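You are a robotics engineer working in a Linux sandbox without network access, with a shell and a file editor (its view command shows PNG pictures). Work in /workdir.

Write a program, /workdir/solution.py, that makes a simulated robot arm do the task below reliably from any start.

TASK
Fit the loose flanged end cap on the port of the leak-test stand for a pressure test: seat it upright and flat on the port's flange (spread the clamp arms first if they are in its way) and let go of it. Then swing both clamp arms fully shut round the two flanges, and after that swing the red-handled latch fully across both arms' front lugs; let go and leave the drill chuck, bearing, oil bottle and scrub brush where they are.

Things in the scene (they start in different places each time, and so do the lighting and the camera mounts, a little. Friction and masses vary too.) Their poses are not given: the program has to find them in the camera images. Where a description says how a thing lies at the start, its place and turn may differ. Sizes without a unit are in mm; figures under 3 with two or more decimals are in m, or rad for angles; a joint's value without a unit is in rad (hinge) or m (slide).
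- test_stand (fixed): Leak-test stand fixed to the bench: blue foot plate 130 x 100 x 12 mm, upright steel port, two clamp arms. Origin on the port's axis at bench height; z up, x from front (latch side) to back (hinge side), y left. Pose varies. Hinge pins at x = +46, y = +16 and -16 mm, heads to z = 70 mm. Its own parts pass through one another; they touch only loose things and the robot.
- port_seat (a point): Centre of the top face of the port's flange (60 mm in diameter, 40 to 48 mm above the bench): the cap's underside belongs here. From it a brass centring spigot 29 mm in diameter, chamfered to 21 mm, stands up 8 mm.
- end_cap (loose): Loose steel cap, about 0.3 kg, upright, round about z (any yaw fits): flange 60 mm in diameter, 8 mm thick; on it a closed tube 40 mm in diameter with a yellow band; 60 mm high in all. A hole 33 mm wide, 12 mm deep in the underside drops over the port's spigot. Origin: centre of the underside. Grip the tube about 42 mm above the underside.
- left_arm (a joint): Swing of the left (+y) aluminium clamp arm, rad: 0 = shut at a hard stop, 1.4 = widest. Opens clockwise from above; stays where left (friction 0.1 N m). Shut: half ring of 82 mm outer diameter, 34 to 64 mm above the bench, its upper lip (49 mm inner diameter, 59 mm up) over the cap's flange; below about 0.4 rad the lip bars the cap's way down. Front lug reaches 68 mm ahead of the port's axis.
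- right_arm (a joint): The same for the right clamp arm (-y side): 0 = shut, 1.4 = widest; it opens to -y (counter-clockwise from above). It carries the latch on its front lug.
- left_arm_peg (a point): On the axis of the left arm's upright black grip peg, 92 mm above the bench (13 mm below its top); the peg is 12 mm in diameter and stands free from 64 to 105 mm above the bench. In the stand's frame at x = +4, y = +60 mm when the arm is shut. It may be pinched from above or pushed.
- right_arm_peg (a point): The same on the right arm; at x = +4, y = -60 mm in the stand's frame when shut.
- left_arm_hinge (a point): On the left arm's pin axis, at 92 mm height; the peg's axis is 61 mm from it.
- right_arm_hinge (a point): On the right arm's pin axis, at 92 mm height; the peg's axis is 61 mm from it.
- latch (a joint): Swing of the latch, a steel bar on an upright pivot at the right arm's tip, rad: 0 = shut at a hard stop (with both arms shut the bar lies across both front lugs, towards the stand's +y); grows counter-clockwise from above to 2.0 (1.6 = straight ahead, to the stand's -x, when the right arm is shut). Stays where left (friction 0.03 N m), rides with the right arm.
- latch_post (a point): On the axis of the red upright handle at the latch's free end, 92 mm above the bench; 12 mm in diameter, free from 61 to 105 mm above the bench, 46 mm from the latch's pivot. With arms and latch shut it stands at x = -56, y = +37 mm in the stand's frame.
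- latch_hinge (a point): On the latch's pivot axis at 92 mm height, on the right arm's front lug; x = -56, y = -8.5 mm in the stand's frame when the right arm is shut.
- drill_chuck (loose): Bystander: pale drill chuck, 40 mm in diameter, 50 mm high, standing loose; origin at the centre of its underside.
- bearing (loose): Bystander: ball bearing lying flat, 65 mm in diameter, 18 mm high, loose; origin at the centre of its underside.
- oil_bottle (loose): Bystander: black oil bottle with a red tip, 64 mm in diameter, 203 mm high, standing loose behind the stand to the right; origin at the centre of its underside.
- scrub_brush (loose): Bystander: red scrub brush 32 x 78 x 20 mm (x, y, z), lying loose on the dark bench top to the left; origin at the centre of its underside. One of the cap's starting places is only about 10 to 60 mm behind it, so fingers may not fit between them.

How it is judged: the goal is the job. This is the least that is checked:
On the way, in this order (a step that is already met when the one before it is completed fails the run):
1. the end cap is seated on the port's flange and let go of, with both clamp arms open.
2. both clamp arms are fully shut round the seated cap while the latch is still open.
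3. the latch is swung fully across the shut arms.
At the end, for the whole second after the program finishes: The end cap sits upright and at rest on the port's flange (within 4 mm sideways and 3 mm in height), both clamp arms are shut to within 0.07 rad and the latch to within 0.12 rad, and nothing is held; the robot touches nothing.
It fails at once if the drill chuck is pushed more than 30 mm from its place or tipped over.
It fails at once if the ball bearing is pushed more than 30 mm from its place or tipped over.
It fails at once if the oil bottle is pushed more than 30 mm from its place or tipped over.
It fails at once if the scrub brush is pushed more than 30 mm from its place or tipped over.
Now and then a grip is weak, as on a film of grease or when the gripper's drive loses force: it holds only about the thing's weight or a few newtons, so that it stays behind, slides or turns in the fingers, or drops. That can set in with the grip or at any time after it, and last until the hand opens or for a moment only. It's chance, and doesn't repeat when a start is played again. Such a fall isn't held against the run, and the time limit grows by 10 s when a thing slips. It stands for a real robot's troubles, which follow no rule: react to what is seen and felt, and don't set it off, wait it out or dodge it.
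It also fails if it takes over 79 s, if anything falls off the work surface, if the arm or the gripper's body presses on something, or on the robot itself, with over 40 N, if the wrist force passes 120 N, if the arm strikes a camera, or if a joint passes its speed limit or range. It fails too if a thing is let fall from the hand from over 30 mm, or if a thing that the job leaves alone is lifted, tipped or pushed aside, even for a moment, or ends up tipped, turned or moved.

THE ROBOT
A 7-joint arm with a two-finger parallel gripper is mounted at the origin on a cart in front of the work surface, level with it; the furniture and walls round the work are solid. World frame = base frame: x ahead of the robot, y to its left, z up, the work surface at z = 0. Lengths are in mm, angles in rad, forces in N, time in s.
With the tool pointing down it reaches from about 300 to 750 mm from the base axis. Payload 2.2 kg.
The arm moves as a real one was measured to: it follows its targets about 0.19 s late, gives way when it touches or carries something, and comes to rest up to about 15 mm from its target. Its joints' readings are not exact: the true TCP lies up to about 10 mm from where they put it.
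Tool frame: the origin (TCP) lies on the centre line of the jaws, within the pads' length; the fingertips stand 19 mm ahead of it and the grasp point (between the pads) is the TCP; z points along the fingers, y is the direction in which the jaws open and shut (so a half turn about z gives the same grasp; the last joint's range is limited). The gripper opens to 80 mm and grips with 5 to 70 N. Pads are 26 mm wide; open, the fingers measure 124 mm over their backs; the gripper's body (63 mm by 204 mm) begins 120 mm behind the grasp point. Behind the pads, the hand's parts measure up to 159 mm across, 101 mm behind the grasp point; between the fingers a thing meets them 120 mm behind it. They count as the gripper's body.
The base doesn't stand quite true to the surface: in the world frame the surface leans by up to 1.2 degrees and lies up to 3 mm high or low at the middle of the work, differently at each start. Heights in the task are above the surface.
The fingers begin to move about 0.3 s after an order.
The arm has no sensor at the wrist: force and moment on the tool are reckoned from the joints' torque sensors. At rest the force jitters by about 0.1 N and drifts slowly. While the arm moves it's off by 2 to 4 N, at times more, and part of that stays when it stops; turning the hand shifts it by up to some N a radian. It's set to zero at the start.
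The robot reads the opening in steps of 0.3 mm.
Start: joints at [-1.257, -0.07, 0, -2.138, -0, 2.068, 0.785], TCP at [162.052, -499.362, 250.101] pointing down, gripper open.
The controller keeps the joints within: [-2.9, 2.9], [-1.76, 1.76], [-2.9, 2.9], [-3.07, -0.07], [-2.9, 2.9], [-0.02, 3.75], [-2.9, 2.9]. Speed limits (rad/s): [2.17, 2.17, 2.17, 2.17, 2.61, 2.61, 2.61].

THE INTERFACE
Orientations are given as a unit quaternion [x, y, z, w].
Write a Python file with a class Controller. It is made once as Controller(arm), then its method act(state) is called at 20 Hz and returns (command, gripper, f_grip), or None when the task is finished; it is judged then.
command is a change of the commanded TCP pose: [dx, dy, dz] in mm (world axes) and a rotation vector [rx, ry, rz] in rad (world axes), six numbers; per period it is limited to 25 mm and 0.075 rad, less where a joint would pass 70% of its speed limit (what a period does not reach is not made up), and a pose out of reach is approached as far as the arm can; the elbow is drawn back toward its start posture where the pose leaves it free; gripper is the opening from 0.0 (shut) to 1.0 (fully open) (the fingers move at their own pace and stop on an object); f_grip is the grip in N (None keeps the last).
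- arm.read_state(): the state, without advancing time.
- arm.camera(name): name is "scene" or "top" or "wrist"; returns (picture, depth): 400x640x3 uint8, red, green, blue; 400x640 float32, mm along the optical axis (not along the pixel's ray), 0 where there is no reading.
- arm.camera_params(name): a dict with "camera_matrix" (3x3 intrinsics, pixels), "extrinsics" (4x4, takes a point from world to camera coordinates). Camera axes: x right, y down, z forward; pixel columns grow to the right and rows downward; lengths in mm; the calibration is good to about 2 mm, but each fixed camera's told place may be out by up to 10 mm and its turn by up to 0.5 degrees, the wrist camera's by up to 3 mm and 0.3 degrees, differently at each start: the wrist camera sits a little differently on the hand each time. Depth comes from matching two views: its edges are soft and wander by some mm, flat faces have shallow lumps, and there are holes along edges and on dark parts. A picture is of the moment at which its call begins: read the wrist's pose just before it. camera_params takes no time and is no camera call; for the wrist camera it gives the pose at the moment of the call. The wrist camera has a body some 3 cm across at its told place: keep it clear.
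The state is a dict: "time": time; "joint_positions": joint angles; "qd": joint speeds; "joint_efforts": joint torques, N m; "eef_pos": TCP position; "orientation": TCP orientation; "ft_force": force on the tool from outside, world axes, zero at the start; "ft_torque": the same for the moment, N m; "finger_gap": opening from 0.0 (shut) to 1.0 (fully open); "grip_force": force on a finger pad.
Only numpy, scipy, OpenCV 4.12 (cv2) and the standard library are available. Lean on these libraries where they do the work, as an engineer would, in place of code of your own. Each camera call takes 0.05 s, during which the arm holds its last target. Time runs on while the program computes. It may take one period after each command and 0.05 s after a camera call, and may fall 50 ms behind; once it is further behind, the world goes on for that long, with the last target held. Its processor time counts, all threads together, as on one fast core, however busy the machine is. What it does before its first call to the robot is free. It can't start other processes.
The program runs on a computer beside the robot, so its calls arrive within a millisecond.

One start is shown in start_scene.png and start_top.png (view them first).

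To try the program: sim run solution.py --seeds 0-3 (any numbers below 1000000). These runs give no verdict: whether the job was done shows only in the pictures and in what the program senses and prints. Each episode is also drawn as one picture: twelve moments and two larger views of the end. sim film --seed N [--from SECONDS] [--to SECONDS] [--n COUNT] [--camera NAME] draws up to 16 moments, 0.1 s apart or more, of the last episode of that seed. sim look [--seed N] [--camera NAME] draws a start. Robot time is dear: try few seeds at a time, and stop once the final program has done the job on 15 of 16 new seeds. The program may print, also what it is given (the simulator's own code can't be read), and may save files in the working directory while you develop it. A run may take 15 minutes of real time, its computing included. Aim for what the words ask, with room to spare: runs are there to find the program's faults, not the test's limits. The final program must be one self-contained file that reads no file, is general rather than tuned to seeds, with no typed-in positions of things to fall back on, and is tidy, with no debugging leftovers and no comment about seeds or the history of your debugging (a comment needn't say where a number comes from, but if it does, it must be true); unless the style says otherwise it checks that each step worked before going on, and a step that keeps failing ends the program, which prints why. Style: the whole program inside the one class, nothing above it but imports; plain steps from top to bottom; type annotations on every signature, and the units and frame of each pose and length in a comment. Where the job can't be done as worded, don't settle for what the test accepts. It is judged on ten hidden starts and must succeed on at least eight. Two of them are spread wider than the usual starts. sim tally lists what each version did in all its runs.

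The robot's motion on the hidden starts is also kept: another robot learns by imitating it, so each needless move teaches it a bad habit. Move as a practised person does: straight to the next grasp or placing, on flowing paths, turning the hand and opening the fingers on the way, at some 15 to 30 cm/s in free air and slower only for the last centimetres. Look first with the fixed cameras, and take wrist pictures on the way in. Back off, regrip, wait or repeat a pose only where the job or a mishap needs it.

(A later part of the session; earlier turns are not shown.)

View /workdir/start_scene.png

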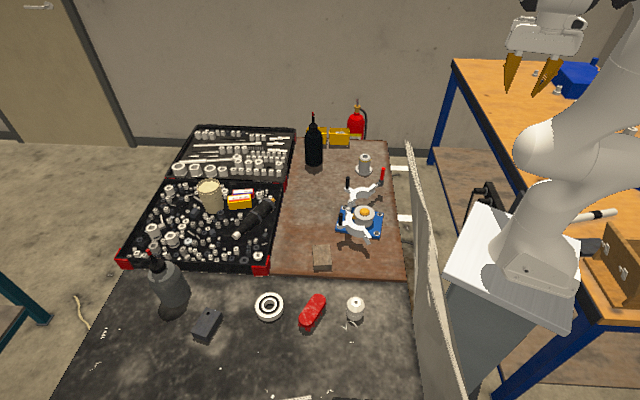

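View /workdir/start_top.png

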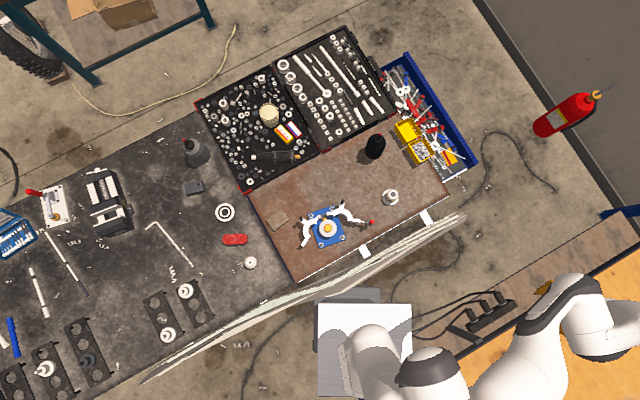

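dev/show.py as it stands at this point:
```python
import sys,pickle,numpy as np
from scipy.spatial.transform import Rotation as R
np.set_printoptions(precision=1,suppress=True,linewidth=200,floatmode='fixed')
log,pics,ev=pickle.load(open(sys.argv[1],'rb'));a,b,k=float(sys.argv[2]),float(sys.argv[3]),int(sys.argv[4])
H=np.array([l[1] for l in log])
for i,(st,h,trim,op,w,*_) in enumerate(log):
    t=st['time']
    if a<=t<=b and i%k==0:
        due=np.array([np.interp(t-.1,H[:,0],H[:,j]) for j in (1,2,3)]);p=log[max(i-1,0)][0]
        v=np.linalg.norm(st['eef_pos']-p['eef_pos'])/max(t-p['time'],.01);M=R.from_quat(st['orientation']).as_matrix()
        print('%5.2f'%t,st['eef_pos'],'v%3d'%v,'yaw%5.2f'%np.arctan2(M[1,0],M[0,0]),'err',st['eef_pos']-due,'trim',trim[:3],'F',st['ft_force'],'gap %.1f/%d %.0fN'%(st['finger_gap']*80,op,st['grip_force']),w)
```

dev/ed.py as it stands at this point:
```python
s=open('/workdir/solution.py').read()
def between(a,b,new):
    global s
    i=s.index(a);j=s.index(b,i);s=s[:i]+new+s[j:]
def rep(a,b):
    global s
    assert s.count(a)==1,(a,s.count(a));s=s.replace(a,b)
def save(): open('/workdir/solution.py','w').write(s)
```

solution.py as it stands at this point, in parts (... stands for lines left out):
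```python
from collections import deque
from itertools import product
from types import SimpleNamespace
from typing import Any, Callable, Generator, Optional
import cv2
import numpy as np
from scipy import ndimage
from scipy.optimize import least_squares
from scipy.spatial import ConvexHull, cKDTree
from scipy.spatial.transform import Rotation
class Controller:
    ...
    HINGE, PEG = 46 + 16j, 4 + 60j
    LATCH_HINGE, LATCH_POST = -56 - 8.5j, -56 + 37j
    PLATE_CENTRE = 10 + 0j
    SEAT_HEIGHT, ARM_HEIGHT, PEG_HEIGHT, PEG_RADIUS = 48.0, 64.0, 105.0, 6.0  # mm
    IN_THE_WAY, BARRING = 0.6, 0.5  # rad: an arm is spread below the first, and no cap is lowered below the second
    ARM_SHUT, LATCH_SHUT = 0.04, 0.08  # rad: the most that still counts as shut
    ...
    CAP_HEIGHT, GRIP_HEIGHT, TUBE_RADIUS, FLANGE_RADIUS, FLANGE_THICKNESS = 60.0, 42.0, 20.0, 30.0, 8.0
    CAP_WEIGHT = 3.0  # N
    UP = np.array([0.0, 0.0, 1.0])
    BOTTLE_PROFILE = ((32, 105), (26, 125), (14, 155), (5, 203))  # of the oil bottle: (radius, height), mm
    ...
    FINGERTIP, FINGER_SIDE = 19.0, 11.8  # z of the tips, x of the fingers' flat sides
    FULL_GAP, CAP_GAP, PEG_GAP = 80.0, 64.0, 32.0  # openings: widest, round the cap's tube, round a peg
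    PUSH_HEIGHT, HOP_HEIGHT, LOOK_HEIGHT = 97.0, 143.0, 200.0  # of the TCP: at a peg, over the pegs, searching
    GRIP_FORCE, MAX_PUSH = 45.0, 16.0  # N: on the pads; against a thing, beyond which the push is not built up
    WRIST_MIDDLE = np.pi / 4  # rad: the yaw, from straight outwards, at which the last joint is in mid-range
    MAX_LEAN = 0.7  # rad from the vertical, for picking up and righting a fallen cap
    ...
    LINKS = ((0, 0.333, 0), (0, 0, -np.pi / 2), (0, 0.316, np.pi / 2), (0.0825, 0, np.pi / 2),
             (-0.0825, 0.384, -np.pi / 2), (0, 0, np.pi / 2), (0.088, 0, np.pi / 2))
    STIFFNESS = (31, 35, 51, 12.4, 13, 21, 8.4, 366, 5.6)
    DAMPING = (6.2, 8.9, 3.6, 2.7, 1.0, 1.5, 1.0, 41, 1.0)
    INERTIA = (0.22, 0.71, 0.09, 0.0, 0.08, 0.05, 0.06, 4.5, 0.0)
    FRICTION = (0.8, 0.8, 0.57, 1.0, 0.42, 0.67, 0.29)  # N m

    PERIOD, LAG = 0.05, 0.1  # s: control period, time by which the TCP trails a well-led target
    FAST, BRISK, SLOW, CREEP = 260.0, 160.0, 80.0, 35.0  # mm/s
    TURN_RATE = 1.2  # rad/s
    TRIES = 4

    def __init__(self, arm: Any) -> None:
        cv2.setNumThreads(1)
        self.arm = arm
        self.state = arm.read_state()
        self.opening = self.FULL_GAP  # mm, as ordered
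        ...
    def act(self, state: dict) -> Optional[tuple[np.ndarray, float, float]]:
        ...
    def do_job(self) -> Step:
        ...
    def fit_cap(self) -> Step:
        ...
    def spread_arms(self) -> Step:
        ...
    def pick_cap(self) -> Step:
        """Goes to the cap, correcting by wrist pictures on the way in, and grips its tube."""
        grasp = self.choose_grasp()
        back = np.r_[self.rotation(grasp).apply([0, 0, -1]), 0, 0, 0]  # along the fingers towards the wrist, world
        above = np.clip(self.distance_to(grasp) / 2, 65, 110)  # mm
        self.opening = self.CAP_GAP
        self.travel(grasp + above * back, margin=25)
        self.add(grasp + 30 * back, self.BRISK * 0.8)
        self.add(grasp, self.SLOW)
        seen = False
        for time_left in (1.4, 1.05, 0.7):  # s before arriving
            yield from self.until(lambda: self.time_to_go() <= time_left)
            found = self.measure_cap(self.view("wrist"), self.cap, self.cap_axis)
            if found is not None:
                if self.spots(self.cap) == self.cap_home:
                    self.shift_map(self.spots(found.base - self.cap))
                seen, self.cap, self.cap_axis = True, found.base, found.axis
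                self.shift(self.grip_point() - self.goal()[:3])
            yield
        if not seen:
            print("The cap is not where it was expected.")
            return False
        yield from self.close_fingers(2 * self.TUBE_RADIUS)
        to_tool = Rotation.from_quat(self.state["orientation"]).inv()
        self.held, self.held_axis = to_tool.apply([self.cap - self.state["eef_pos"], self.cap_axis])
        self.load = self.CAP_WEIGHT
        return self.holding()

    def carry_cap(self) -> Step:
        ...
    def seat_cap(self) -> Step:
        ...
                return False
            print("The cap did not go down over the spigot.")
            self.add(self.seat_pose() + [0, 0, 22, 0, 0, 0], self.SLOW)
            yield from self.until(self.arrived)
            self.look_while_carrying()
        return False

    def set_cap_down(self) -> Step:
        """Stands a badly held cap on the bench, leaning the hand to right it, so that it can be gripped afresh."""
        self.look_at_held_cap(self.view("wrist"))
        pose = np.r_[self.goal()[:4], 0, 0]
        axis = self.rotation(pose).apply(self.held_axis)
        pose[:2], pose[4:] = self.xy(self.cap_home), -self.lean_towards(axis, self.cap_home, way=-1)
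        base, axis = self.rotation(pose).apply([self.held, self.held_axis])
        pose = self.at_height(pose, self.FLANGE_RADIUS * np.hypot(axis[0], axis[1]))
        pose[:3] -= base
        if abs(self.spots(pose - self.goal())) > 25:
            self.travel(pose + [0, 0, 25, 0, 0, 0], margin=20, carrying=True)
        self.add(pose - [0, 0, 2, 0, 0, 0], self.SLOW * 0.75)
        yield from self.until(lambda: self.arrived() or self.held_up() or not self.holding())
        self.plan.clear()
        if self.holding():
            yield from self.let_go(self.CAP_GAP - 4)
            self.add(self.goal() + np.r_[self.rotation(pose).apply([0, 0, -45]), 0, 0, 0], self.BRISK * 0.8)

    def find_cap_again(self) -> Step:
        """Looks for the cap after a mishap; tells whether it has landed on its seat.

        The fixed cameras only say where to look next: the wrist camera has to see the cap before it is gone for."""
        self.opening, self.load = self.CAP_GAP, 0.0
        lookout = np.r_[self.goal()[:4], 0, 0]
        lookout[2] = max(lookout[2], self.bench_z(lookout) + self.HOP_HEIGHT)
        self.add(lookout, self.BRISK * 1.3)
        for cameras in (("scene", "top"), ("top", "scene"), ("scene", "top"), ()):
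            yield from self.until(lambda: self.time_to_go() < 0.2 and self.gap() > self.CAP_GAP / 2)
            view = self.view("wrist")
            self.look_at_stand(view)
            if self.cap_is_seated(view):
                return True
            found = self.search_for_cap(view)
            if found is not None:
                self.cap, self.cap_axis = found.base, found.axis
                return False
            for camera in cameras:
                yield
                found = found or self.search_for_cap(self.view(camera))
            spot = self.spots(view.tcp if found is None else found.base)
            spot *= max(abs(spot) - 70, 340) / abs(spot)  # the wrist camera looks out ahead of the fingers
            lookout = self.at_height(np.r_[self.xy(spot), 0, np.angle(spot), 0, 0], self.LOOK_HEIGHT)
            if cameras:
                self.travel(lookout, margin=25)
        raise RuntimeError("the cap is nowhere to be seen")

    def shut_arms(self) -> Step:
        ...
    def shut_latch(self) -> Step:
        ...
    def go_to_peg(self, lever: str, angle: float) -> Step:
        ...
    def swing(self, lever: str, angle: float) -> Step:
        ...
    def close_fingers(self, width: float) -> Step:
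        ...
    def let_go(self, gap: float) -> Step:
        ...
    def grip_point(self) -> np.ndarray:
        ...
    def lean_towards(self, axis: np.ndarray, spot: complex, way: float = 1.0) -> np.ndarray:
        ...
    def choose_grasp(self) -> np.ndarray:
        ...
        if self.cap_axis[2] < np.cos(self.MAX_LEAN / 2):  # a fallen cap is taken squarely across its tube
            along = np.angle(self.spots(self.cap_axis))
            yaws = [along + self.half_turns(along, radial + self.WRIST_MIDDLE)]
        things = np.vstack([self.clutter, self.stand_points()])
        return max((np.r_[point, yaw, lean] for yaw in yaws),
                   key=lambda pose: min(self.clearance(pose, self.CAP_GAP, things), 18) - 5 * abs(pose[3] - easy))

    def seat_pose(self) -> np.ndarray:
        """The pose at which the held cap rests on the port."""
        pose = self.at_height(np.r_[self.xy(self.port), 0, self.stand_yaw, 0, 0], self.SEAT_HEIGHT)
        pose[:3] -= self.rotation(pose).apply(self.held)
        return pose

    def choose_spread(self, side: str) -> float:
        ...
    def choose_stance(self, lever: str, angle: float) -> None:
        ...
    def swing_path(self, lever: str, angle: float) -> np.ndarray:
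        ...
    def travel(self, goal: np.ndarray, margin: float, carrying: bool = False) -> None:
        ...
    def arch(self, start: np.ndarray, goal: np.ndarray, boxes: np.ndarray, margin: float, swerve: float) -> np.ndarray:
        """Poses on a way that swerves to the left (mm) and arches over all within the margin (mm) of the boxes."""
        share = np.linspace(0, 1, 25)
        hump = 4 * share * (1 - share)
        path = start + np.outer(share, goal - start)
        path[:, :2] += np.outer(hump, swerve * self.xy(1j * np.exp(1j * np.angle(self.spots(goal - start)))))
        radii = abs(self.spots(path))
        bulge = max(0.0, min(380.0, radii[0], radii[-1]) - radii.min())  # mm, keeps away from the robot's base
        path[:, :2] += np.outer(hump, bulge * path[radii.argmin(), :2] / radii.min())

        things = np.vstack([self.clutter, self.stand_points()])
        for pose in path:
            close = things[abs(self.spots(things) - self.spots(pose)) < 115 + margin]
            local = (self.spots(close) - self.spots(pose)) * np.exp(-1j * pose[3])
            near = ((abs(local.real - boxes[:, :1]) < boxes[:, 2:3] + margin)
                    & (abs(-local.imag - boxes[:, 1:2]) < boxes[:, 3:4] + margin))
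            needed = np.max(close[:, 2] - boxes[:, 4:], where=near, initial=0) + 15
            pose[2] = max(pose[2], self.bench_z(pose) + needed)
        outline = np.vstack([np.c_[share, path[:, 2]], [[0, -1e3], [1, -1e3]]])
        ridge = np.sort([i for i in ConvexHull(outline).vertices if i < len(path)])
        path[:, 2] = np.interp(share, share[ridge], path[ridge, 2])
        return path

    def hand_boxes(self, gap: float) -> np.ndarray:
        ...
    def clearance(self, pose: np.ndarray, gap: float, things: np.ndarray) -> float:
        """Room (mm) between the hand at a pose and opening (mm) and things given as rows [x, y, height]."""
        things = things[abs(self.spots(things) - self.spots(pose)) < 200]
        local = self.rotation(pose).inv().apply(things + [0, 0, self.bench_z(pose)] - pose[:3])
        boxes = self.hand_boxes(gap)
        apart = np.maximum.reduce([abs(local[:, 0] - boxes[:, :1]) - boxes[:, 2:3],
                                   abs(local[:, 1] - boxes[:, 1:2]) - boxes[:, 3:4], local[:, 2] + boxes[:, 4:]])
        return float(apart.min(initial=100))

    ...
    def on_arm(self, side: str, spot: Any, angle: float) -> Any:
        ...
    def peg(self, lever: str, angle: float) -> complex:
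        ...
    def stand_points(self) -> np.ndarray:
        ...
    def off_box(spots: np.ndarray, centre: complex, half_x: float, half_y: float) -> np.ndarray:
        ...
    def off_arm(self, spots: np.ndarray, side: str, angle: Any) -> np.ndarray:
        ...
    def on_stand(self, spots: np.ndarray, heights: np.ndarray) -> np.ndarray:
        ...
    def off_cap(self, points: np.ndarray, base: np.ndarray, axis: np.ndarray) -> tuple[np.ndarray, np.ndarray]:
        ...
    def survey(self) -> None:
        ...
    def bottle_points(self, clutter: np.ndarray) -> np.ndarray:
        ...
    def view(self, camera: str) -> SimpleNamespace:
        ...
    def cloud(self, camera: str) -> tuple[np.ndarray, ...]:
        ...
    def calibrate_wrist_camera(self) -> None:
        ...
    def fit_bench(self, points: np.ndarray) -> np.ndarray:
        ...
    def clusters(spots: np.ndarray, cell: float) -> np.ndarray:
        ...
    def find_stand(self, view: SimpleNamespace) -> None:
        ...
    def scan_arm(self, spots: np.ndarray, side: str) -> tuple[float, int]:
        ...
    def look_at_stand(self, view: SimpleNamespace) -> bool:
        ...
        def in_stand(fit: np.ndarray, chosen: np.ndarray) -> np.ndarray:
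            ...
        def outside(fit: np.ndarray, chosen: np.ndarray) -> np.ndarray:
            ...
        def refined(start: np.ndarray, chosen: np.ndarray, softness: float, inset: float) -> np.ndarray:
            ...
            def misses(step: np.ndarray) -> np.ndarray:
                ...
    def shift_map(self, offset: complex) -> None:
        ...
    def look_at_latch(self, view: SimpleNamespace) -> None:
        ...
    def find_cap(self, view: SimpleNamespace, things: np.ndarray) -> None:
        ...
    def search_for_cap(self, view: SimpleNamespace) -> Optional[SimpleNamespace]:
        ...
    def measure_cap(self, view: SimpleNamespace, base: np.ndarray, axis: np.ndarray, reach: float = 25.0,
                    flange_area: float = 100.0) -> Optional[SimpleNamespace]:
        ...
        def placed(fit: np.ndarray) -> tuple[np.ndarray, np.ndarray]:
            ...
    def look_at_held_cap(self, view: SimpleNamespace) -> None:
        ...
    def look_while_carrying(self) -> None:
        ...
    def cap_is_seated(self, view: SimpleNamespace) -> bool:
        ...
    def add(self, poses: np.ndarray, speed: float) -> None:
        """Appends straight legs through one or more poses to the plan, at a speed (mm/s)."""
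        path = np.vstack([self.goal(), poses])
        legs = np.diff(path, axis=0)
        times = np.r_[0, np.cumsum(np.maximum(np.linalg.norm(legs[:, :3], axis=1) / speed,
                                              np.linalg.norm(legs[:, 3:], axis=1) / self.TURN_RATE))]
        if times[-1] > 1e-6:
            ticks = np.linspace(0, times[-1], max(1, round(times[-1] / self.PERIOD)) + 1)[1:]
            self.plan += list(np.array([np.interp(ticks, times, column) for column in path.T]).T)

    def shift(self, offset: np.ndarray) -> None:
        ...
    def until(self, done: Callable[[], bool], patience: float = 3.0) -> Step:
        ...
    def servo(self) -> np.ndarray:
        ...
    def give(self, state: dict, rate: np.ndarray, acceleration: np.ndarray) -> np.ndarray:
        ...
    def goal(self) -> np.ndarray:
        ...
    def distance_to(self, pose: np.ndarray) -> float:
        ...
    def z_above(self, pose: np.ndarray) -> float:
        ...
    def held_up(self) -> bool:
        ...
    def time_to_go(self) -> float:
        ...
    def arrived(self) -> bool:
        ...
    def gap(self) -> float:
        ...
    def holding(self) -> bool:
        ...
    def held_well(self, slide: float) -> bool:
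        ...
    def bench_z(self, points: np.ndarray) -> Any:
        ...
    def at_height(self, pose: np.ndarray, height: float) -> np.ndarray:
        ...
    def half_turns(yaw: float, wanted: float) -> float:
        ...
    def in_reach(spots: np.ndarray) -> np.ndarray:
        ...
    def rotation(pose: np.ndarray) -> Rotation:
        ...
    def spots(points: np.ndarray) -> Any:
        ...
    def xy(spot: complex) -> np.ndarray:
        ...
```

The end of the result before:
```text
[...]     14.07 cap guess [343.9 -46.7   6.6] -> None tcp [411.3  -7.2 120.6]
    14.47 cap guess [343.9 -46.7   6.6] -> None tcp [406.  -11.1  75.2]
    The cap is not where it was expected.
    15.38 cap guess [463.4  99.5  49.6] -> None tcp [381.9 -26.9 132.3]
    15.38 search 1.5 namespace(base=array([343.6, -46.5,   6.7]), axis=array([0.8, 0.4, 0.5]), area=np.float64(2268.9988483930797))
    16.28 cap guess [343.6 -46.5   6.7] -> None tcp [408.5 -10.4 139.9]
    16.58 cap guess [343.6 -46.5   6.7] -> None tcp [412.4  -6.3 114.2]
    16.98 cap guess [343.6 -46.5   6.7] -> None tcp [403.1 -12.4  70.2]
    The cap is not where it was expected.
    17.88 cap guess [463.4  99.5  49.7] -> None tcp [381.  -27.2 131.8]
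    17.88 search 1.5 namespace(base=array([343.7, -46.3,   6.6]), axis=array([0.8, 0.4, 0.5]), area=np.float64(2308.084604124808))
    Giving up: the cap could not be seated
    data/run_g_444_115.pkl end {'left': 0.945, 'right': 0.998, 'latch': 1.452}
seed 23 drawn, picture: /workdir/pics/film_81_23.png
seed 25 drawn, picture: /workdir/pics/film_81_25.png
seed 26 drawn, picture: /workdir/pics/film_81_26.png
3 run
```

```bash
cd /workdir && export OPENBLAS_NUM_THREADS=1; python3 dev/show.py data/run_g_530_149.pkl 10 18 3; python3 dev/show.py data/run_g_486_-22.pkl 16 19 3; sim film --seed 23 --from 9.5 --to 19 --n 16 --camera scene; sim tally | tail -5
```

```text
10.11 [477.9 -51.4  41.5] v116 yaw 2.32 err [0.5 2.5 1.5] trim [-4.8 20.8 -4.6] F [-10.4  -3.2   0.5] gap 64.1/0 0N close_fingers:347
10.26 [474.2 -47.0  35.3] v 23 yaw 2.31 err [0.2 3.2 1.1] trim [-4.8 20.1 -4.8] F [-8.7 -3.5 -1.2] gap 64.1/0 0N close_fingers:347
10.41 [474.2 -49.1  34.2] v 17 yaw 2.29 err [0.7 0.3 1.1] trim [-5.0 19.8 -5.1] F [-9.8 -2.2 -0.0] gap 64.1/0 0N close_fingers:347
10.56 [473.8 -49.9  33.8] v  2 yaw 2.29 err [ 0.3 -0.4  0.7] trim [-5.1 19.9 -5.3] F [-10.0  -3.5   0.6] gap 53.3/0 0N close_fingers:347
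10.71 [473.8 -49.0  33.5] v  6 yaw 2.29 err [0.3 0.5 0.4] trim [-5.1 19.8 -5.4] F [-11.2  -4.3   1.8] gap 38.5/0 8N carry_cap:180
10.86 [473.7 -48.7  34.0] v  8 yaw 2.29 err [0.2 0.7 0.7] trim [-5.2 19.7 -5.5] F [-9.6 -4.0 -3.7] gap 37.0/0 45N carry_cap:180
11.01 [471.0 -48.3  39.6] v 64 yaw 2.28 err [-2.5  1.2  0.8] trim [-4.9 19.5 -5.7] F [-9.3 -2.5 -4.8] gap 37.0/0 45N carry_cap:180
11.16 [470.9 -49.5  56.8] v140 yaw 2.26 err [-2.6  0.0  0.0] trim [-4.2 19.4 -5.8] F [-9.8 -3.2 -4.2] gap 37.0/0 45N fit_cap:124
11.36 [471.4 -50.6  85.7] v131 yaw 2.27 err [-2.2 -1.1  4.0] trim [-3.6 19.6 -6.4] F [-9.6 -2.5 -4.0] gap 37.0/0 45N set_cap_down:238
11.51 [474.4 -50.8  92.2] v 45 yaw 2.27 err [-1.8 -0.7  3.8] trim [-3.1 19.8 -7.4] F [-10.5  -2.3  -2.1] gap 37.0/0 45N set_cap_down:238
11.66 [488.2 -55.3  90.4] v119 yaw 2.27 err [-2.8 -1.6 -0.6] trim [-2.6 20.1 -7.5] F [-10.1  -4.6  -6.1] gap 37.0/0 45N set_cap_down:238
11.81 [512.2 -59.6  96.7] v189 yaw 2.28 err [-2.7 -0.0  1.6] trim [-1.9 20.3 -7.6] F [-8.8 -3.2 -3.2] gap 37.0/0 45N set_cap_down:238
11.96 [538.6 -64.5 103.0] v171 yaw 2.28 err [-1.2  1.0  3.8] trim [-1.6 20.1 -8.4] F [-9.2 -3.7 -3.2] gap 37.0/0 45N set_cap_down:238
12.11 [560.0 -72.0 104.8] v150 yaw 2.28 err [-4.6 -0.4  1.6] trim [-0.9 20.0 -8.9] F [-9.5 -2.7 -4.3] gap 37.0/0 45N set_cap_down:238
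12.26 [584.2 -79.7 105.7] v178 yaw 2.28 err [-5.3 -2.1  1.0] trim [ 0.3 20.4 -9.1] F [-11.1  -4.0  -3.6] gap 37.0/0 45N set_cap_down:238
12.41 [607.1 -82.6 104.7] v145 yaw 2.28 err [-7.3  1.0  4.0] trim [ 1.8 20.5 -9.8] F [-8.7 -3.0 -3.6] gap 37.0/0 45N set_cap_down:238
12.56 [625.9 -83.4  95.5] v134 yaw 2.27 err [-13.2   6.2   2.7] trim [  4.2  19.5 -10.6] F [-10.2  -2.4  -3.7] gap 37.0/0 45N set_cap_down:238
12.71 [648.6 -90.6  88.6] v189 yaw 2.26 err [-9.5  3.6  4.3] trim [  7.0  18.4 -11.3] F [-7.8 -3.7  4.7] gap 37.0/0 45N set_cap_down:238
12.86 [673.1 -95.8  98.1] v126 yaw 2.25 err [ 9.2 -0.1 22.5] trim [  6.2  18.1 -15.1] F [-7.4 -5.5 13.2] gap 37.0/0 45N set_cap_down:238
13.01 [678.6 -93.3 100.2] v 22 yaw 2.23 err [14.6  2.4 33.6] trim [  3.0  17.8 -21.9] F [-9.3 -4.9 17.2] gap 37.0/0 45N set_cap_down:238
13.16 [678.7 -92.9  99.3] v  9 yaw 2.22 err [14.7  2.8 39.6] trim [ -0.3  17.1 -30.4] F [-9.6 -3.6 19.6] gap 37.0/60 45N let_go:353
13.31 [678.3 -95.0  98.8] v 11 yaw 2.22 err [14.2  0.7 41.3] trim [ -0.3  17.1 -30.4] F [-8.9 -6.0 21.6] gap 37.0/60 45N let_go:353
13.46 [677.3 -95.2  97.8] v  7 yaw 2.21 err [13.2  0.5 40.3] trim [ -0.3  17.1 -30.4] F [-9.9 -6.3 22.9] gap 39.4/64 2N find_cap_again:253
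13.61 [677.0 -95.1  97.6] v  7 yaw 2.21 err [13.0  0.5 40.0] trim [ -0.3  17.1 -30.4] F [-9.2 -5.4 26.0] gap 52.7/64 0N find_cap_again:253
13.76 [671.1 -94.4  96.7] v 63 yaw 2.21 err [ 9.1 -0.8 35.6] trim [ -0.3  17.1 -30.4] F [-7.2 -6.8 23.5] gap 59.8/64 0N find_cap_again:253
13.91 [657.3 -88.1  97.2] v115 yaw 2.23 err [ 1.9 -1.4 24.8] trim [ -0.4  17.2 -32.3] F [-11.3  -5.4  15.3] gap 63.8/64 0N find_cap_again:253
14.06 [643.6 -79.4  96.4] v 94 yaw 2.26 err [-4.3 -0.7  9.4] trim [  0.1  17.4 -35.6] F [-10.9  -1.0   7.1] gap 64.1/64 0N find_cap_again:253
14.21 [634.0 -82.1  91.8] v 71 yaw 2.30 err [-10.4  -7.1 -10.0] trim [  2.0  18.4 -34.9] F [-10.2  -4.2  -0.9] gap 64.1/64 0N find_cap_again:253
14.36 [632.1 -89.0  94.5] v 81 yaw 2.31 err [-11.9 -14.3 -22.0] trim [  4.7  21.1 -30.5] F [-10.3  -2.7  -0.9] gap 64.1/64 0N find_cap_again:253
14.51 [633.3 -93.7 107.3] v 90 yaw 2.30 err [-10.7 -19.0 -23.8] trim [  7.1  25.1 -25.3] F [-9.3 -2.6 -1.4] gap 64.1/64 0N find_cap_again:253
14.82 [635.0 -83.0 134.5] v 97 yaw 2.29 err [ -9.1  -8.3 -13.4] trim [ 10.5  28.7 -20.4] F [-7.2 -4.8  1.9] gap 64.1/64 0N pick_cap:157
14.97 [637.1 -71.9 130.9] v 86 yaw 2.27 err [ -7.1   2.9 -19.6] trim [ 12.1  29.1 -16.5] F [-10.4  -3.5  -0.4] gap 64.1/64 0N pick_cap:157
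15.12 [636.7 -71.3 132.5] v 44 yaw 2.16 err [ -8.6   3.9 -17.8] trim [ 14.0  28.0 -12.2] F [-9.9 -2.5 -1.4] gap 64.1/64 0N pick_cap:157
15.27 [641.1 -75.8 139.3] v 56 yaw 1.99 err [ -5.7   0.1 -10.3] trim [15.5 27.8 -9.3] F [-10.6  -1.8   0.7] gap 64.1/64 0N pick_cap:157
15.42 [645.3 -73.9 142.9] v 35 yaw 1.81 err [-3.1  2.7 -6.0] trim [16.4 27.4 -7.7] F [-9.5 -1.3  0.3] gap 64.1/64 0N pick_cap:157
15.57 [648.2 -73.5 141.5] v 22 yaw 1.63 err [-1.9  3.9 -6.8] trim [16.8 26.5 -6.3] F [-10.7   0.1  -1.5] gap 64.1/64 0N pick_cap:157
15.72 [650.6 -76.8 141.2] v 29 yaw 1.45 err [-1.1  1.3 -6.5] trim [17.2 26.0 -4.7] F [-10.6   1.3   0.1] gap 64.1/64 0N pick_cap:157
15.87 [653.9 -78.0 142.4] v 21 yaw 1.27 err [ 0.6  0.8 -4.6] trim [17.1 25.9 -3.6] F [-10.8   1.7  -0.6] gap 64.1/64 0N pick_cap:157
16.02 [655.4 -78.0 141.8] v  9 yaw 1.09 err [ 0.5  1.6 -4.5] trim [17.0 25.6 -2.6] F [-8.5  2.8  0.4] gap 64.1/64 0N pick_cap:157
16.17 [656.2 -79.5 141.4] v 14 yaw 0.91 err [-0.3  0.8 -4.2] trim [17.0 25.3 -1.6] F [-9.2  3.0  0.4] gap 64.1/64 0N pick_cap:157
16.32 [657.5 -80.7 141.6] v  8 yaw 0.73 err [-0.7  0.3 -3.4] trim [17.1 25.2 -0.8] F [-9.4  3.7 -0.7] gap 64.1/64 0N pick_cap:157
16.47 [657.4 -80.9 140.5] v  9 yaw 0.55 err [-2.4  0.9 -3.3] trim [17.5 25.1 -0.0] F [-8.1  5.3 -0.2] gap 64.1/64 0N pick_cap:157
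16.62 [657.4 -81.5 139.0] v 11 yaw 0.37 err [-4.1  1.0 -3.1] trim [18.3 24.8  0.7] F [-7.4  5.1  0.6] gap 64.1/64 0N pick_cap:157
16.77 [657.9 -82.4 137.7] v 10 yaw 0.19 err [-5.2  0.9 -2.4] trim [19.4 24.6  1.3] F [-7.4  4.3  1.3] gap 64.1/64 0N pick_cap:157
16.92 [659.0 -82.8 136.4] v 14 yaw 0.01 err [-5.7  1.2 -1.8] trim [20.7 24.4  1.7] F [-5.6  5.1  0.9] gap 64.1/64 0N pick_cap:157
17.07 [661.6 -83.6 134.7] v 23 yaw-0.16 err [-4.7  1.1 -1.5] trim [21.8 24.1  2.1] F [-4.2  4.5  0.6] gap 64.1/64 0N pick_cap:157
17.22 [664.0 -84.5 132.7] v 20 yaw-0.34 err [-4.0  0.9 -1.5] trim [22.8 23.9  2.4] F [-3.2  5.3 -0.8] gap 64.1/64 0N pick_cap:157
17.37 [666.4 -85.4 131.1] v 21 yaw-0.52 err [-3.2  0.8 -1.0] trim [23.5 23.7  2.7] F [-2.7  3.3  1.0] gap 64.1/64 0N pick_cap:157
17.52 [669.3 -86.4 129.6] v 23 yaw-0.70 err [-1.9  0.5 -0.5] trim [24.2 23.6  2.9] F [-1.3  3.9 -0.7] gap 64.1/64 0N pick_cap:164
17.72 [672.3 -87.3 127.1] v 17 yaw-0.91 err [-0.8  0.7 -0.4] trim [24.4 23.4  3.0] F [-2.0  2.4  0.4] gap 64.1/64 0N pick_cap:157
17.92 [672.7 -88.9 124.2] v 17 yaw-1.17 err [0.2 0.2 0.2] trim [24.4 23.3  3.0] F [-0.0  1.2  0.4] gap 64.1/64 0N pick_cap:157
16.01 [397.5 241.2  83.8] v255 yaw 1.45 err [ -8.7 -40.8   5.0] trim [ 5.9 29.4 -2.0] F [ 0.4 -1.2  0.2] gap 35.4/0 45N set_cap_down:238
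16.16 [408.8 279.7  81.2] v264 yaw 1.45 err [-10.2 -35.8   3.6] trim [ 8.1 37.8 -3.0] F [ 0.2  2.2 -1.8] gap 35.4/0 45N set_cap_down:238
16.31 [417.3 308.4  75.2] v159 yaw 1.46 err [-13.2 -36.8  -0.4] trim [10.8 45.9 -3.2] F [ 0.7  3.8 -2.8] gap 35.4/0 45N set_cap_down:238
16.46 [418.7 322.9  70.7] v 88 yaw 1.45 err [-17.0 -35.9   0.9] trim [14.3 54.2 -3.2] F [ 0.2  0.9 -1.3] gap 35.1/0 45N set_cap_down:238
16.61 [419.0 338.0  61.1] v132 yaw 1.44 err [-17.1 -22.0   0.1] trim [18.4 60.4 -3.4] F [-2.3  2.7 15.5] gap 35.1/0 45N set_cap_down:238
16.76 [420.9 344.5  60.8] v 39 yaw 1.45 err [-15.2 -15.5   7.8] trim [22.0 64.3 -4.6] F [-1.5 -1.2  7.5] gap 35.1/0 45N set_cap_down:238
16.91 [423.3 347.4  59.9] v 22 yaw 1.45 err [-12.9 -12.6  10.5] trim [25.0 67.3 -6.8] F [-2.6 -0.8  8.4] gap 35.1/0 45N set_cap_down:238
17.06 [425.0 349.1  59.4] v 14 yaw 1.46 err [-11.1 -10.9  10.3] trim [27.6 69.9 -9.2] F [-3.5  0.4  9.6] gap 35.1/60 45N let_go:353
17.21 [426.5 350.8  58.6] v 16 yaw 1.45 err [-9.6 -9.2  9.5] trim [ 29.9  72.1 -11.4] F [-4.6  0.2 10.8] gap 35.1/60 45N let_go:353
17.36 [428.9 353.4  56.4] v 48 yaw 1.45 err [-7.3 -6.6  7.4] trim [ 31.8  73.8 -13.3] F [-0.5 -0.0  2.9] gap 41.6/64 0N find_cap_again:253
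17.51 [431.5 354.2  47.6] v 64 yaw 1.45 err [-4.7 -5.9 -1.5] trim [ 33.0  75.1 -13.7] F [-1.1 -0.8  1.8] gap 55.8/64 0N find_cap_again:253
17.66 [434.6 359.8  45.1] v 70 yaw 1.45 err [-1.8 -3.2 -7.6] trim [ 33.6  76.1 -12.3] F [-0.6  0.8  2.0] gap 59.8/64 0N find_cap_again:253
17.81 [436.5 373.8  56.6] v137 yaw 1.45 err [-0.8  1.4 -7.3] trim [ 33.8  76.1 -10.6] F [0.2 0.0 1.6] gap 63.8/64 0N find_cap_again:253
17.96 [436.3 383.7  72.8] v115 yaw 1.45 err [-2.1  0.3 -5.7] trim [34.2 75.9 -9.2] F [-0.1  1.5  2.5] gap 64.1/64 0N find_cap_again:253
18.11 [437.4 385.2  88.8] v105 yaw 1.44 err [-1.5 -3.2 -4.0] trim [34.6 76.4 -8.2] F [-0.7  2.9  0.2] gap 64.1/64 0N find_cap_again:253
18.26 [442.8 391.4 104.6] v147 yaw 1.45 err [ 3.8  2.5 -2.2] trim [34.3 76.5 -7.5] F [-0.9  0.6  0.1] gap 64.1/64 0N find_cap_again:253
18.41 [457.5 403.3 132.4] v250 yaw 1.46 err [18.6 14.5 11.5] trim [31.3 74.0 -8.8] F [-0.1 -0.2  2.3] gap 64.1/64 0N find_cap_again:253
18.73 [434.3 377.3 126.0] v196 yaw 1.47 err [ -4.6 -11.5 -10.9] trim [30.0 75.0 -8.9] F [-1.3 -0.8  0.4] gap 64.1/64 0N pick_cap:157
18.88 [432.3 384.7 122.1] v124 yaw 1.46 err [ -6.6  -3.8 -17.1] trim [31.7 76.9 -4.8] F [-2.0  0.8  0.9] gap 64.1/64 0N pick_cap:157
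picture: /workdir/pics/part_1_23.png
version 12, dev/_run.py: 1 runs, on seeds 21; peak wrist force 18 N, highest fall 68 mm, largest shift of a thing to be left alone 0 mm
version 13, dev/_run.py: 1 runs, on seeds 22; peak wrist force 31 N, highest fall 21 mm, largest shift of a thing to be left alone 8 mm
version 14, dev/_run.py: 3 runs, on seeds 22-24; peak wrist force 33 N, highest fall 57 mm, largest shift of a thing to be left alone 58 mm
version 15, dev/_run.py: 3 runs, on seeds 23,25-26; peak wrist force 28 N, highest fall 51 mm, largest shift of a thing to be left alone 1 mm
The program as it stands hasn't run.
```

View /workdir/pics/part_1_23.png

```bash
cd /workdir && sim tally | tail -9; export OPENBLAS_NUM_THREADS=1; python3 - <<'EOF'
import pickle,numpy as np
np.set_printoptions(precision=2,suppress=True,linewidth=200,floatmode='fixed')
for fn,a,b in (('data/run_g_530_149.pkl',6.5,13),('data/run_g_486_-22.pkl',14.8,17)):
    log,pics,ev=pickle.load(open(fn,'rb'));print(fn)
    for l in log[::4]:
        st=l[0]
        if a<st['time']<b: print('%.2f'%st['time'],st['joint_positions'],st['qd'],l[1][3:],l[2][:3].round(),l[4])
EOF
```

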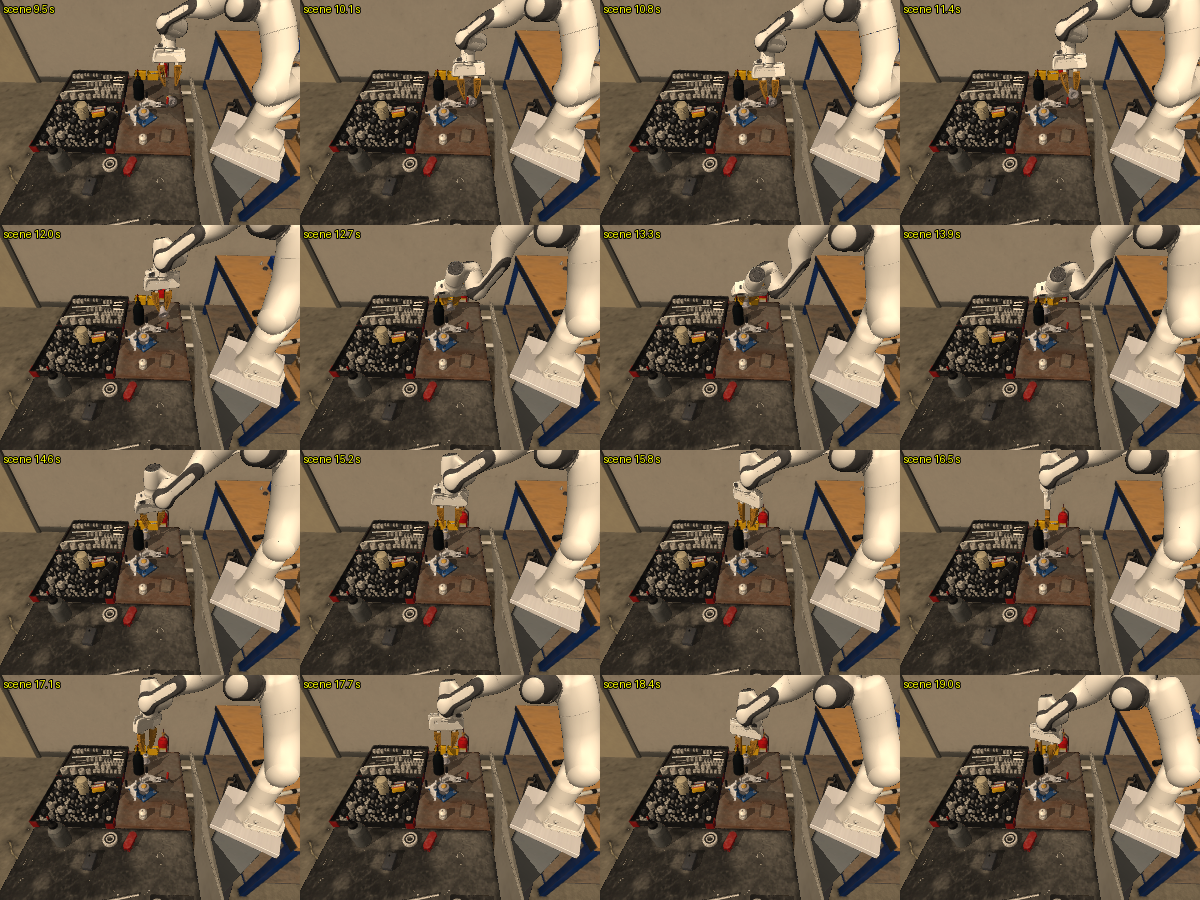

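```text
version 8, dev/_run.py: 5 runs, on seeds 105,115,128-129,134; peak wrist force 13 N, highest fall 0 mm, largest shift of a thing to be left alone 0 mm
version 9, dev/_run.py: 4 runs, on seeds 118,128,134,138; peak wrist force 10 N, highest fall 0 mm, largest shift of a thing to be left alone 0 mm
version 10, dev/_run.py: 1 runs, on seeds 20; peak wrist force 11 N, highest fall 4 mm, largest shift of a thing to be left alone 0 mm
version 11, dev/_run.py: 1 runs, on seeds 21; peak wrist force 8 N, highest fall 64 mm, largest shift of a thing to be left alone 0 mm
version 12, dev/_run.py: 1 runs, on seeds 21; peak wrist force 18 N, highest fall 68 mm, largest shift of a thing to be left alone 0 mm
version 13, dev/_run.py: 1 runs, on seeds 22; peak wrist force 31 N, highest fall 21 mm, largest shift of a thing to be left alone 8 mm
version 14, dev/_run.py: 3 runs, on seeds 22-24; peak wrist force 33 N, highest fall 57 mm, largest shift of a thing to be left alone 58 mm
version 15, dev/_run.py: 3 runs, on seeds 23,25-26; peak wrist force 28 N, highest fall 51 mm, largest shift of a thing to be left alone 1 mm
The program as it stands hasn't run.
data/run_g_530_149.pkl
6.61 [ 0.06  0.15  0.21 -2.15 -0.04  2.28  1.31] [-0.00 -0.06 -0.02  0.05 -0.00 -0.14  0.00] [151.03  -0.25   0.00   0.00] [-2.00  9.00 -1.00] pick_cap:157
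7.01 [ 0.06  0.14  0.20 -2.15 -0.03  2.27  1.28] [ 0.00  0.00 -0.05  0.00  0.20 -0.00 -0.53] [150.98  -0.17   0.02   0.01] [-1.00 11.00 -1.00] pick_cap:157
7.21 [ 0.05  0.14  0.18 -2.14  0.01  2.25  1.06] [-0.17  0.01 -0.12  0.07  0.25 -0.22 -1.50] [150.85   0.04   0.06   0.05] [-1.00 12.00 -1.00] pick_cap:157
7.41 [ 0.01  0.15  0.16 -2.12  0.07  2.20  0.75] [-0.24  0.10 -0.04  0.15  0.32 -0.26 -1.61] [150.71   0.27   0.11   0.09] [-0.00 14.00 -2.00] pick_cap:157
7.61 [-0.05  0.18  0.15 -2.08  0.13  2.15  0.43] [-0.28  0.13 -0.04  0.18  0.25 -0.30 -1.59] [150.57   0.50   0.16   0.13] [-0.00 14.00 -2.00] pick_cap:157
7.81 [-0.10  0.21  0.15 -2.04  0.17  2.08  0.12] [-0.26  0.15 -0.02  0.22  0.09 -0.31 -1.50] [150.41   0.73   0.21   0.18] [-1.00 15.00 -2.00] pick_cap:157
8.01 [-0.15  0.24  0.14 -2.00  0.18  2.02 -0.18] [-0.26  0.19 -0.00  0.24  0.09 -0.36 -1.43] [148.97   0.96   0.25   0.22] [-1.00 16.00 -1.00] pick_cap:157
8.21 [-0.20  0.28  0.14 -1.94  0.21  1.94 -0.47] [-0.30  0.27 -0.00  0.31  0.13 -0.36 -1.46] [144.96   1.19   0.30   0.26] [-2.00 17.00 -1.00] pick_cap:157
8.41 [-0.27  0.34  0.14 -1.88  0.23  1.87 -0.75] [-0.28  0.29  0.00  0.31  0.08 -0.35 -1.41] [140.51   1.42   0.35   0.30] [-3.00 18.00 -1.00] pick_cap:157
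8.61 [-0.32  0.40  0.15 -1.81  0.24  1.80 -1.03] [-0.28  0.31  0.06  0.37  0.01 -0.38 -1.33] [136.07   1.65   0.40   0.34] [-3.00 20.00  0.00] pick_cap:157
8.81 [-0.38  0.47  0.16 -1.73  0.24  1.72 -1.29] [-0.30  0.35  0.08  0.41  0.00 -0.39 -1.31] [131.63   1.88   0.45   0.38] [-4.00 20.00  1.00] pick_cap:157
9.06 [-0.45  0.56  0.18 -1.62  0.24  1.62 -1.61] [-0.27  0.38  0.08  0.46 -0.00 -0.37 -1.08] [125.20   2.16   0.51   0.43] [-5.00 21.00  1.00] pick_cap:157
9.26 [-0.51  0.62  0.20 -1.57  0.24  1.57 -1.83] [-0.32  0.15  0.06 -0.02 -0.00 -0.12 -1.05] [103.72   2.28   0.53   0.45] [-6.00 20.00  1.00] pick_cap:164
9.51 [-0.56  0.62  0.21 -1.64  0.25  1.61 -1.96] [-0.03 -0.06  0.10 -0.48  0.27  0.56 -0.03] [82.12  2.28  0.53  0.45] [-4.00 22.00 -1.00] pick_cap:157
9.76 [-0.54  0.60  0.23 -1.75  0.27  1.72 -1.96] [ 0.07 -0.05 -0.00 -0.32 -0.00  0.24  0.00] [57.38  2.28  0.53  0.45] [-4.00 22.00 -2.00] close_fingers:345
9.96 [-0.53  0.60  0.23 -1.80  0.27  1.77 -1.96] [ 0.06 -0.00 -0.00 -0.25 -0.00  0.33 -0.00] [42.99  2.28  0.53  0.45] [-4.00 21.00 -4.00] close_fingers:345
10.16 [-0.52  0.60  0.23 -1.85  0.27  1.82 -1.95] [ 0.09  0.00 -0.02 -0.15 -0.00  0.14  0.04] [34.16  2.28  0.53  0.45] [-5.00 21.00 -5.00] close_fingers:347
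10.36 [-0.50  0.60  0.21 -1.86  0.27  1.83 -1.94] [ 0.03 -0.00 -0.06 -0.00 -0.00 -0.00  0.04] [33.09  2.28  0.53  0.45] [-5.00 20.00 -5.00] close_fingers:347
10.56 [-0.50  0.60  0.21 -1.86  0.27  1.83 -1.94] [ 0.02  0.00 -0.01  0.00  0.00 -0.00  0.01] [33.09  2.28  0.53  0.45] [-5.00 20.00 -5.00] close_fingers:347
10.76 [-0.49  0.60  0.20 -1.86  0.27  1.83 -1.94] [ 0.03 -0.00 -0.03  0.00  0.00 -0.00  0.01] [33.24  2.28  0.53  0.45] [-5.00 20.00 -5.00] carry_cap:180
10.96 [-0.49  0.59  0.20 -1.86  0.27  1.82 -1.93] [ 0.00 -0.07 -0.01 -0.00 -0.00 -0.16  0.07] [43.51  2.28  0.53  0.45] [-5.00 20.00 -6.00] carry_cap:180
11.16 [-0.49  0.56  0.20 -1.86  0.27  1.78 -1.91] [ 0.00 -0.29  0.00  0.00  0.00 -0.23  0.09] [71.53  2.28  0.53  0.45] [-4.00 19.00 -6.00] fit_cap:124
11.41 [-0.49  0.50  0.20 -1.86  0.27  1.73 -1.90] [ 0.01 -0.12 -0.00  0.00  0.00 -0.09  0.01] [88.39  2.28  0.52  0.44] [-3.00 20.00 -7.00] set_cap_down:238
11.61 [-0.47  0.47  0.19 -1.87  0.25  1.79 -1.88] [ 0.24 -0.27 -0.03 -0.22 -0.30  0.63  0.25] [92.30  2.28  0.40  0.33] [-3.00 20.00 -8.00] set_cap_down:238
11.81 [-0.40  0.38  0.19 -1.94  0.16  1.96 -1.80] [ 0.40 -0.51 -0.04 -0.46 -0.52  1.08  0.54] [97.86  2.28  0.22  0.17] [-2.00 20.00 -8.00] set_cap_down:238
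12.01 [-0.32  0.29  0.17 -2.05  0.03  2.20 -1.67] [ 0.38 -0.34 -0.13 -0.55 -0.79  1.19  0.76] [103.15   2.28   0.04   0.01] [-1.00 20.00 -9.00] set_cap_down:238
12.21 [-0.24  0.25  0.13 -2.14 -0.17  2.42 -1.47] [ 0.47 -0.04 -0.29 -0.29 -1.35  1.02  1.28] [103.98   2.28  -0.15  -0.16] [-0.00 20.00 -9.00] set_cap_down:238
12.41 [-0.13  0.27  0.05 -2.18 -0.50  2.60 -1.16] [ 0.61  0.19 -0.53 -0.08 -1.76  0.69  1.75] [95.62  2.28 -0.33 -0.32] [  2.00  21.00 -10.00] set_cap_down:238
12.61 [ 0.00  0.33 -0.08 -2.17 -0.85  2.70 -0.80] [ 0.68  0.42 -0.69  0.27 -1.78  0.25  1.79] [84.36  2.28 -0.47 -0.45] [  5.00  19.00 -11.00] set_cap_down:238
12.81 [ 0.12  0.40 -0.20 -2.09 -1.15  2.73 -0.50] [ 0.43  0.20 -0.45  0.28 -1.09  0.09  1.07] [72.52  2.28 -0.51 -0.48] [  7.00  18.00 -13.00] set_cap_down:238
data/run_g_486_-22.pkl
14.81 [ 1.26 -0.40 -1.46 -2.89  0.73  2.69 -1.54] [-1.35  0.20  1.27 -0.08 -0.35 -0.42  0.46] [68.59  1.46  0.70 -0.08] [-2.00 -1.00 -6.00] fit_cap:124
15.06 [ 0.99 -0.42 -1.19 -2.92  0.68  2.61 -1.43] [-0.43 -0.18  0.57 -0.06  0.00 -0.11  0.19] [84.87  1.46  0.68 -0.08] [-1.00  2.00 -3.00] set_cap_down:238
15.26 [ 0.97 -0.41 -1.06 -2.92  0.68  2.65 -1.33] [0.13 0.28 0.96 0.06 0.00 0.45 1.03] [83.95  1.46  0.51 -0.06] [ 0.00  3.00 -2.00] set_cap_down:238
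15.46 [ 0.99 -0.30 -0.82 -2.87  0.60  2.72 -1.03] [-0.00  0.76  1.19  0.45 -0.96  0.19  1.85] [82.38  1.46  0.27 -0.03] [ 1.00  4.00 -3.00] set_cap_down:238
15.66 [ 0.99 -0.16 -0.64 -2.78  0.36  2.74 -0.65] [-0.06  0.60  0.71  0.44 -1.29 -0.02  1.85] [80.80  1.46  0.03 -0.01] [ 2.00 10.00 -2.00] set_cap_down:238
15.86 [ 0.98 -0.06 -0.52 -2.65  0.10  2.64 -0.29] [ 0.06  0.56  0.51  0.95 -1.19 -0.93  1.70] [79.21  1.46 -0.21  0.02] [ 4.00 20.00 -1.00] set_cap_down:238
16.06 [ 1.04  0.10 -0.44 -2.40 -0.05  2.43 -0.02] [ 0.41  1.04  0.29  1.39 -0.46 -1.14  1.00] [77.63  1.46 -0.45  0.04] [ 7.00 32.00 -2.00] set_cap_down:238
16.26 [ 1.11  0.33 -0.40 -2.11 -0.11  2.19  0.12] [ 0.29  1.14  0.12  1.49 -0.19 -1.31  0.47] [74.16  1.46 -0.65  0.06] [10.00 43.00 -3.00] set_cap_down:238
16.46 [ 1.15  0.52 -0.38 -1.86 -0.14  1.95  0.18] [ 0.06  0.69  0.12  0.88 -0.00 -0.82  0.25] [64.05  1.46 -0.70  0.07] [14.00 54.00 -3.00] set_cap_down:238
16.66 [ 1.15  0.62 -0.35 -1.74 -0.14  1.87  0.22] [-0.00  0.31  0.07  0.46 -0.09 -0.39  0.07] [53.03  1.46 -0.70  0.07] [20.00 62.00 -4.00] set_cap_down:238
16.86 [ 1.14  0.68 -0.34 -1.65 -0.15  1.80  0.22] [-0.07  0.28  0.09  0.42 -0.08 -0.37  0.01] [49.11  1.46 -0.70  0.07] [24.00 66.00 -6.00] set_cap_down:238
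```

```bash
cd /workdir && cat > dev/e12.py <<'EOF'
import sys; sys.path.insert(0,'dev')
from ed import *
between("    def set_cap_down(self)","    def find_cap_again(",'''    def set_cap_down(self) -> Step:
        """Stands a badly held cap on the bench, leaning the hand to right it, so that it can be gripped afresh."""
        self.look_at_held_cap(self.view("wrist"))
        pose = self.choose_set_down()
        if abs(self.spots(pose - self.goal())) > 25:
            self.travel(pose + [0, 0, 30, 0, 0, 0], margin=20, carrying=True)
            yield from self.until(lambda: not self.plan or not self.holding())
        trim = self.trim
        self.add(pose - [0, 0, 2, 0, 0, 0], self.SLOW * 0.75)
        yield from self.until(lambda: self.arrived() or self.held_up() or not self.holding())
        self.plan.clear()
        if self.holding():
            if self.z_above(pose) > 28:
                raise RuntimeError("something is in the way of setting the cap down")
            yield from self.let_go(self.CAP_GAP - 4)
            self.trim = trim
            self.add(self.goal() + np.r_[self.rotation(pose).apply([0, 0, -45]), 0, 0, 0], self.BRISK * 0.8)

''')
rep('''    def seat_pose(self)''','''    def choose_set_down(self) -> np.ndarray:
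        """The pose that stands the held cap most nearly upright where it came from, with room for the hand."""
        things, options = np.vstack([self.clutter, self.stand_points()]), []
        for turn in np.linspace(-2.4, 2.4, 13):
            pose = np.r_[self.xy(self.cap_home), 0, self.goal()[3] + turn, 0, 0]
            if turn and abs(pose[3] - np.angle(self.cap_home) - self.WRIST_MIDDLE) > 1.7:
                continue
            pose[4:] = -self.lean_towards(self.rotation(pose).apply(self.held_axis), self.cap_home, way=-1)
            base, axis = self.rotation(pose).apply([self.held, self.held_axis])
            tilt = abs(self.spots(axis))  # sine of what is left of the cap's tilt
            pose = self.at_height(pose, self.FLANGE_RADIUS * tilt) - np.r_[base, 0, 0, 0]
            options.append((min(self.clearance(pose, self.CAP_GAP, things), 18) - 3 * abs(turn) - 40 * tilt, pose))
        return max(options, key=lambda option: option[0])[1]

    def seat_pose(self)''')
rep('''            close = things[abs(self.spots(things) - self.spots(pose)) < 115 + margin]
            local = (self.spots(close) - self.spots(pose)) * np.exp(-1j * pose[3])
''','''            lean = pose[5] - 1j * pose[4]  # how far the hand stands aside for each mm behind the TCP, world
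            close = things[abs(self.spots(things) - self.spots(pose)) < 115 + margin + 145 * abs(lean)]
            local = (self.spots(close) - self.spots(pose) - lean * boxes[:, 4:]) * np.exp(-1j * pose[3])
''')
rep("where=near, initial=0) + 15\n","where=near, initial=0) + 15 + 50 * abs(lean)\n")
rep("self.spots(pose)) < 200]\n        local = self.rotation","self.spots(pose)) < 200 + 150 * np.hypot(*pose[4:])]\n        local = self.rotation")
rep("np.linalg.norm(legs[:, 3:], axis=1) / self.TURN_RATE))]","np.linalg.norm(legs[:, 3:] / self.TURN_RATES, axis=1)))]")
rep("    TURN_RATE = 1.2  # rad/s\n","    TURN_RATES = (1.2, 0.55, 0.55)  # rad/s: of yaw and lean\n")
rep('''            found = self.measure_cap(self.view("wrist"), self.cap, self.cap_axis)
''','''            found = self.measure_cap(self.view("wrist"), self.cap, self.cap_axis, flange_area=100.0 * untouched)
''')
rep('''                if self.spots(self.cap) == self.cap_home:
''','''                if untouched:
''')
rep('''        seen = False
''','''        untouched, seen = self.spots(self.cap) == self.cap_home, False
''')
save()
EOF
python3 dev/e12.py; sed -n 143,175p solution.py
```

```text
            else:
                raise RuntimeError(f"the {side} arm would not open")

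    def pick_cap(self) -> Step:
        """Goes to the cap, correcting by wrist pictures on the way in, and grips its tube."""
        grasp = self.choose_grasp()
        back = np.r_[self.rotation(grasp).apply([0, 0, -1]), 0, 0, 0]  # along the fingers towards the wrist, world
        above = np.clip(self.distance_to(grasp) / 2, 65, 110)  # mm
        self.opening = self.CAP_GAP
        self.travel(grasp + above * back, margin=25)
        self.add(grasp + 30 * back, self.BRISK * 0.8)
        self.add(grasp, self.SLOW)
        untouched, seen = self.spots(self.cap) == self.cap_home, False
        for time_left in (1.4, 1.05, 0.7):  # s before arriving
            yield from self.until(lambda: self.time_to_go() <= time_left)
            found = self.measure_cap(self.view("wrist"), self.cap, self.cap_axis, flange_area=100.0 * untouched)
            if found is not None:
                if untouched:
                    self.shift_map(self.spots(found.base - self.cap))
                seen, self.cap, self.cap_axis = True, found.base, found.axis
                self.shift(self.grip_point() - self.goal()[:3])
            yield
        if not seen:
            print("The cap is not where it was expected.")
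            return False
        yield from self.close_fingers(2 * self.TUBE_RADIUS)
        to_tool = Rotation.from_quat(self.state["orientation"]).inv()
        self.held, self.held_axis = to_tool.apply([self.cap - self.state["eef_pos"], self.cap_axis])
        self.load = self.CAP_WEIGHT
        return self.holding()

    def carry_cap(self) -> Step:
        """Lifts the cap and brings it over the spigot, watching both the port and the cap in the fingers."""
```

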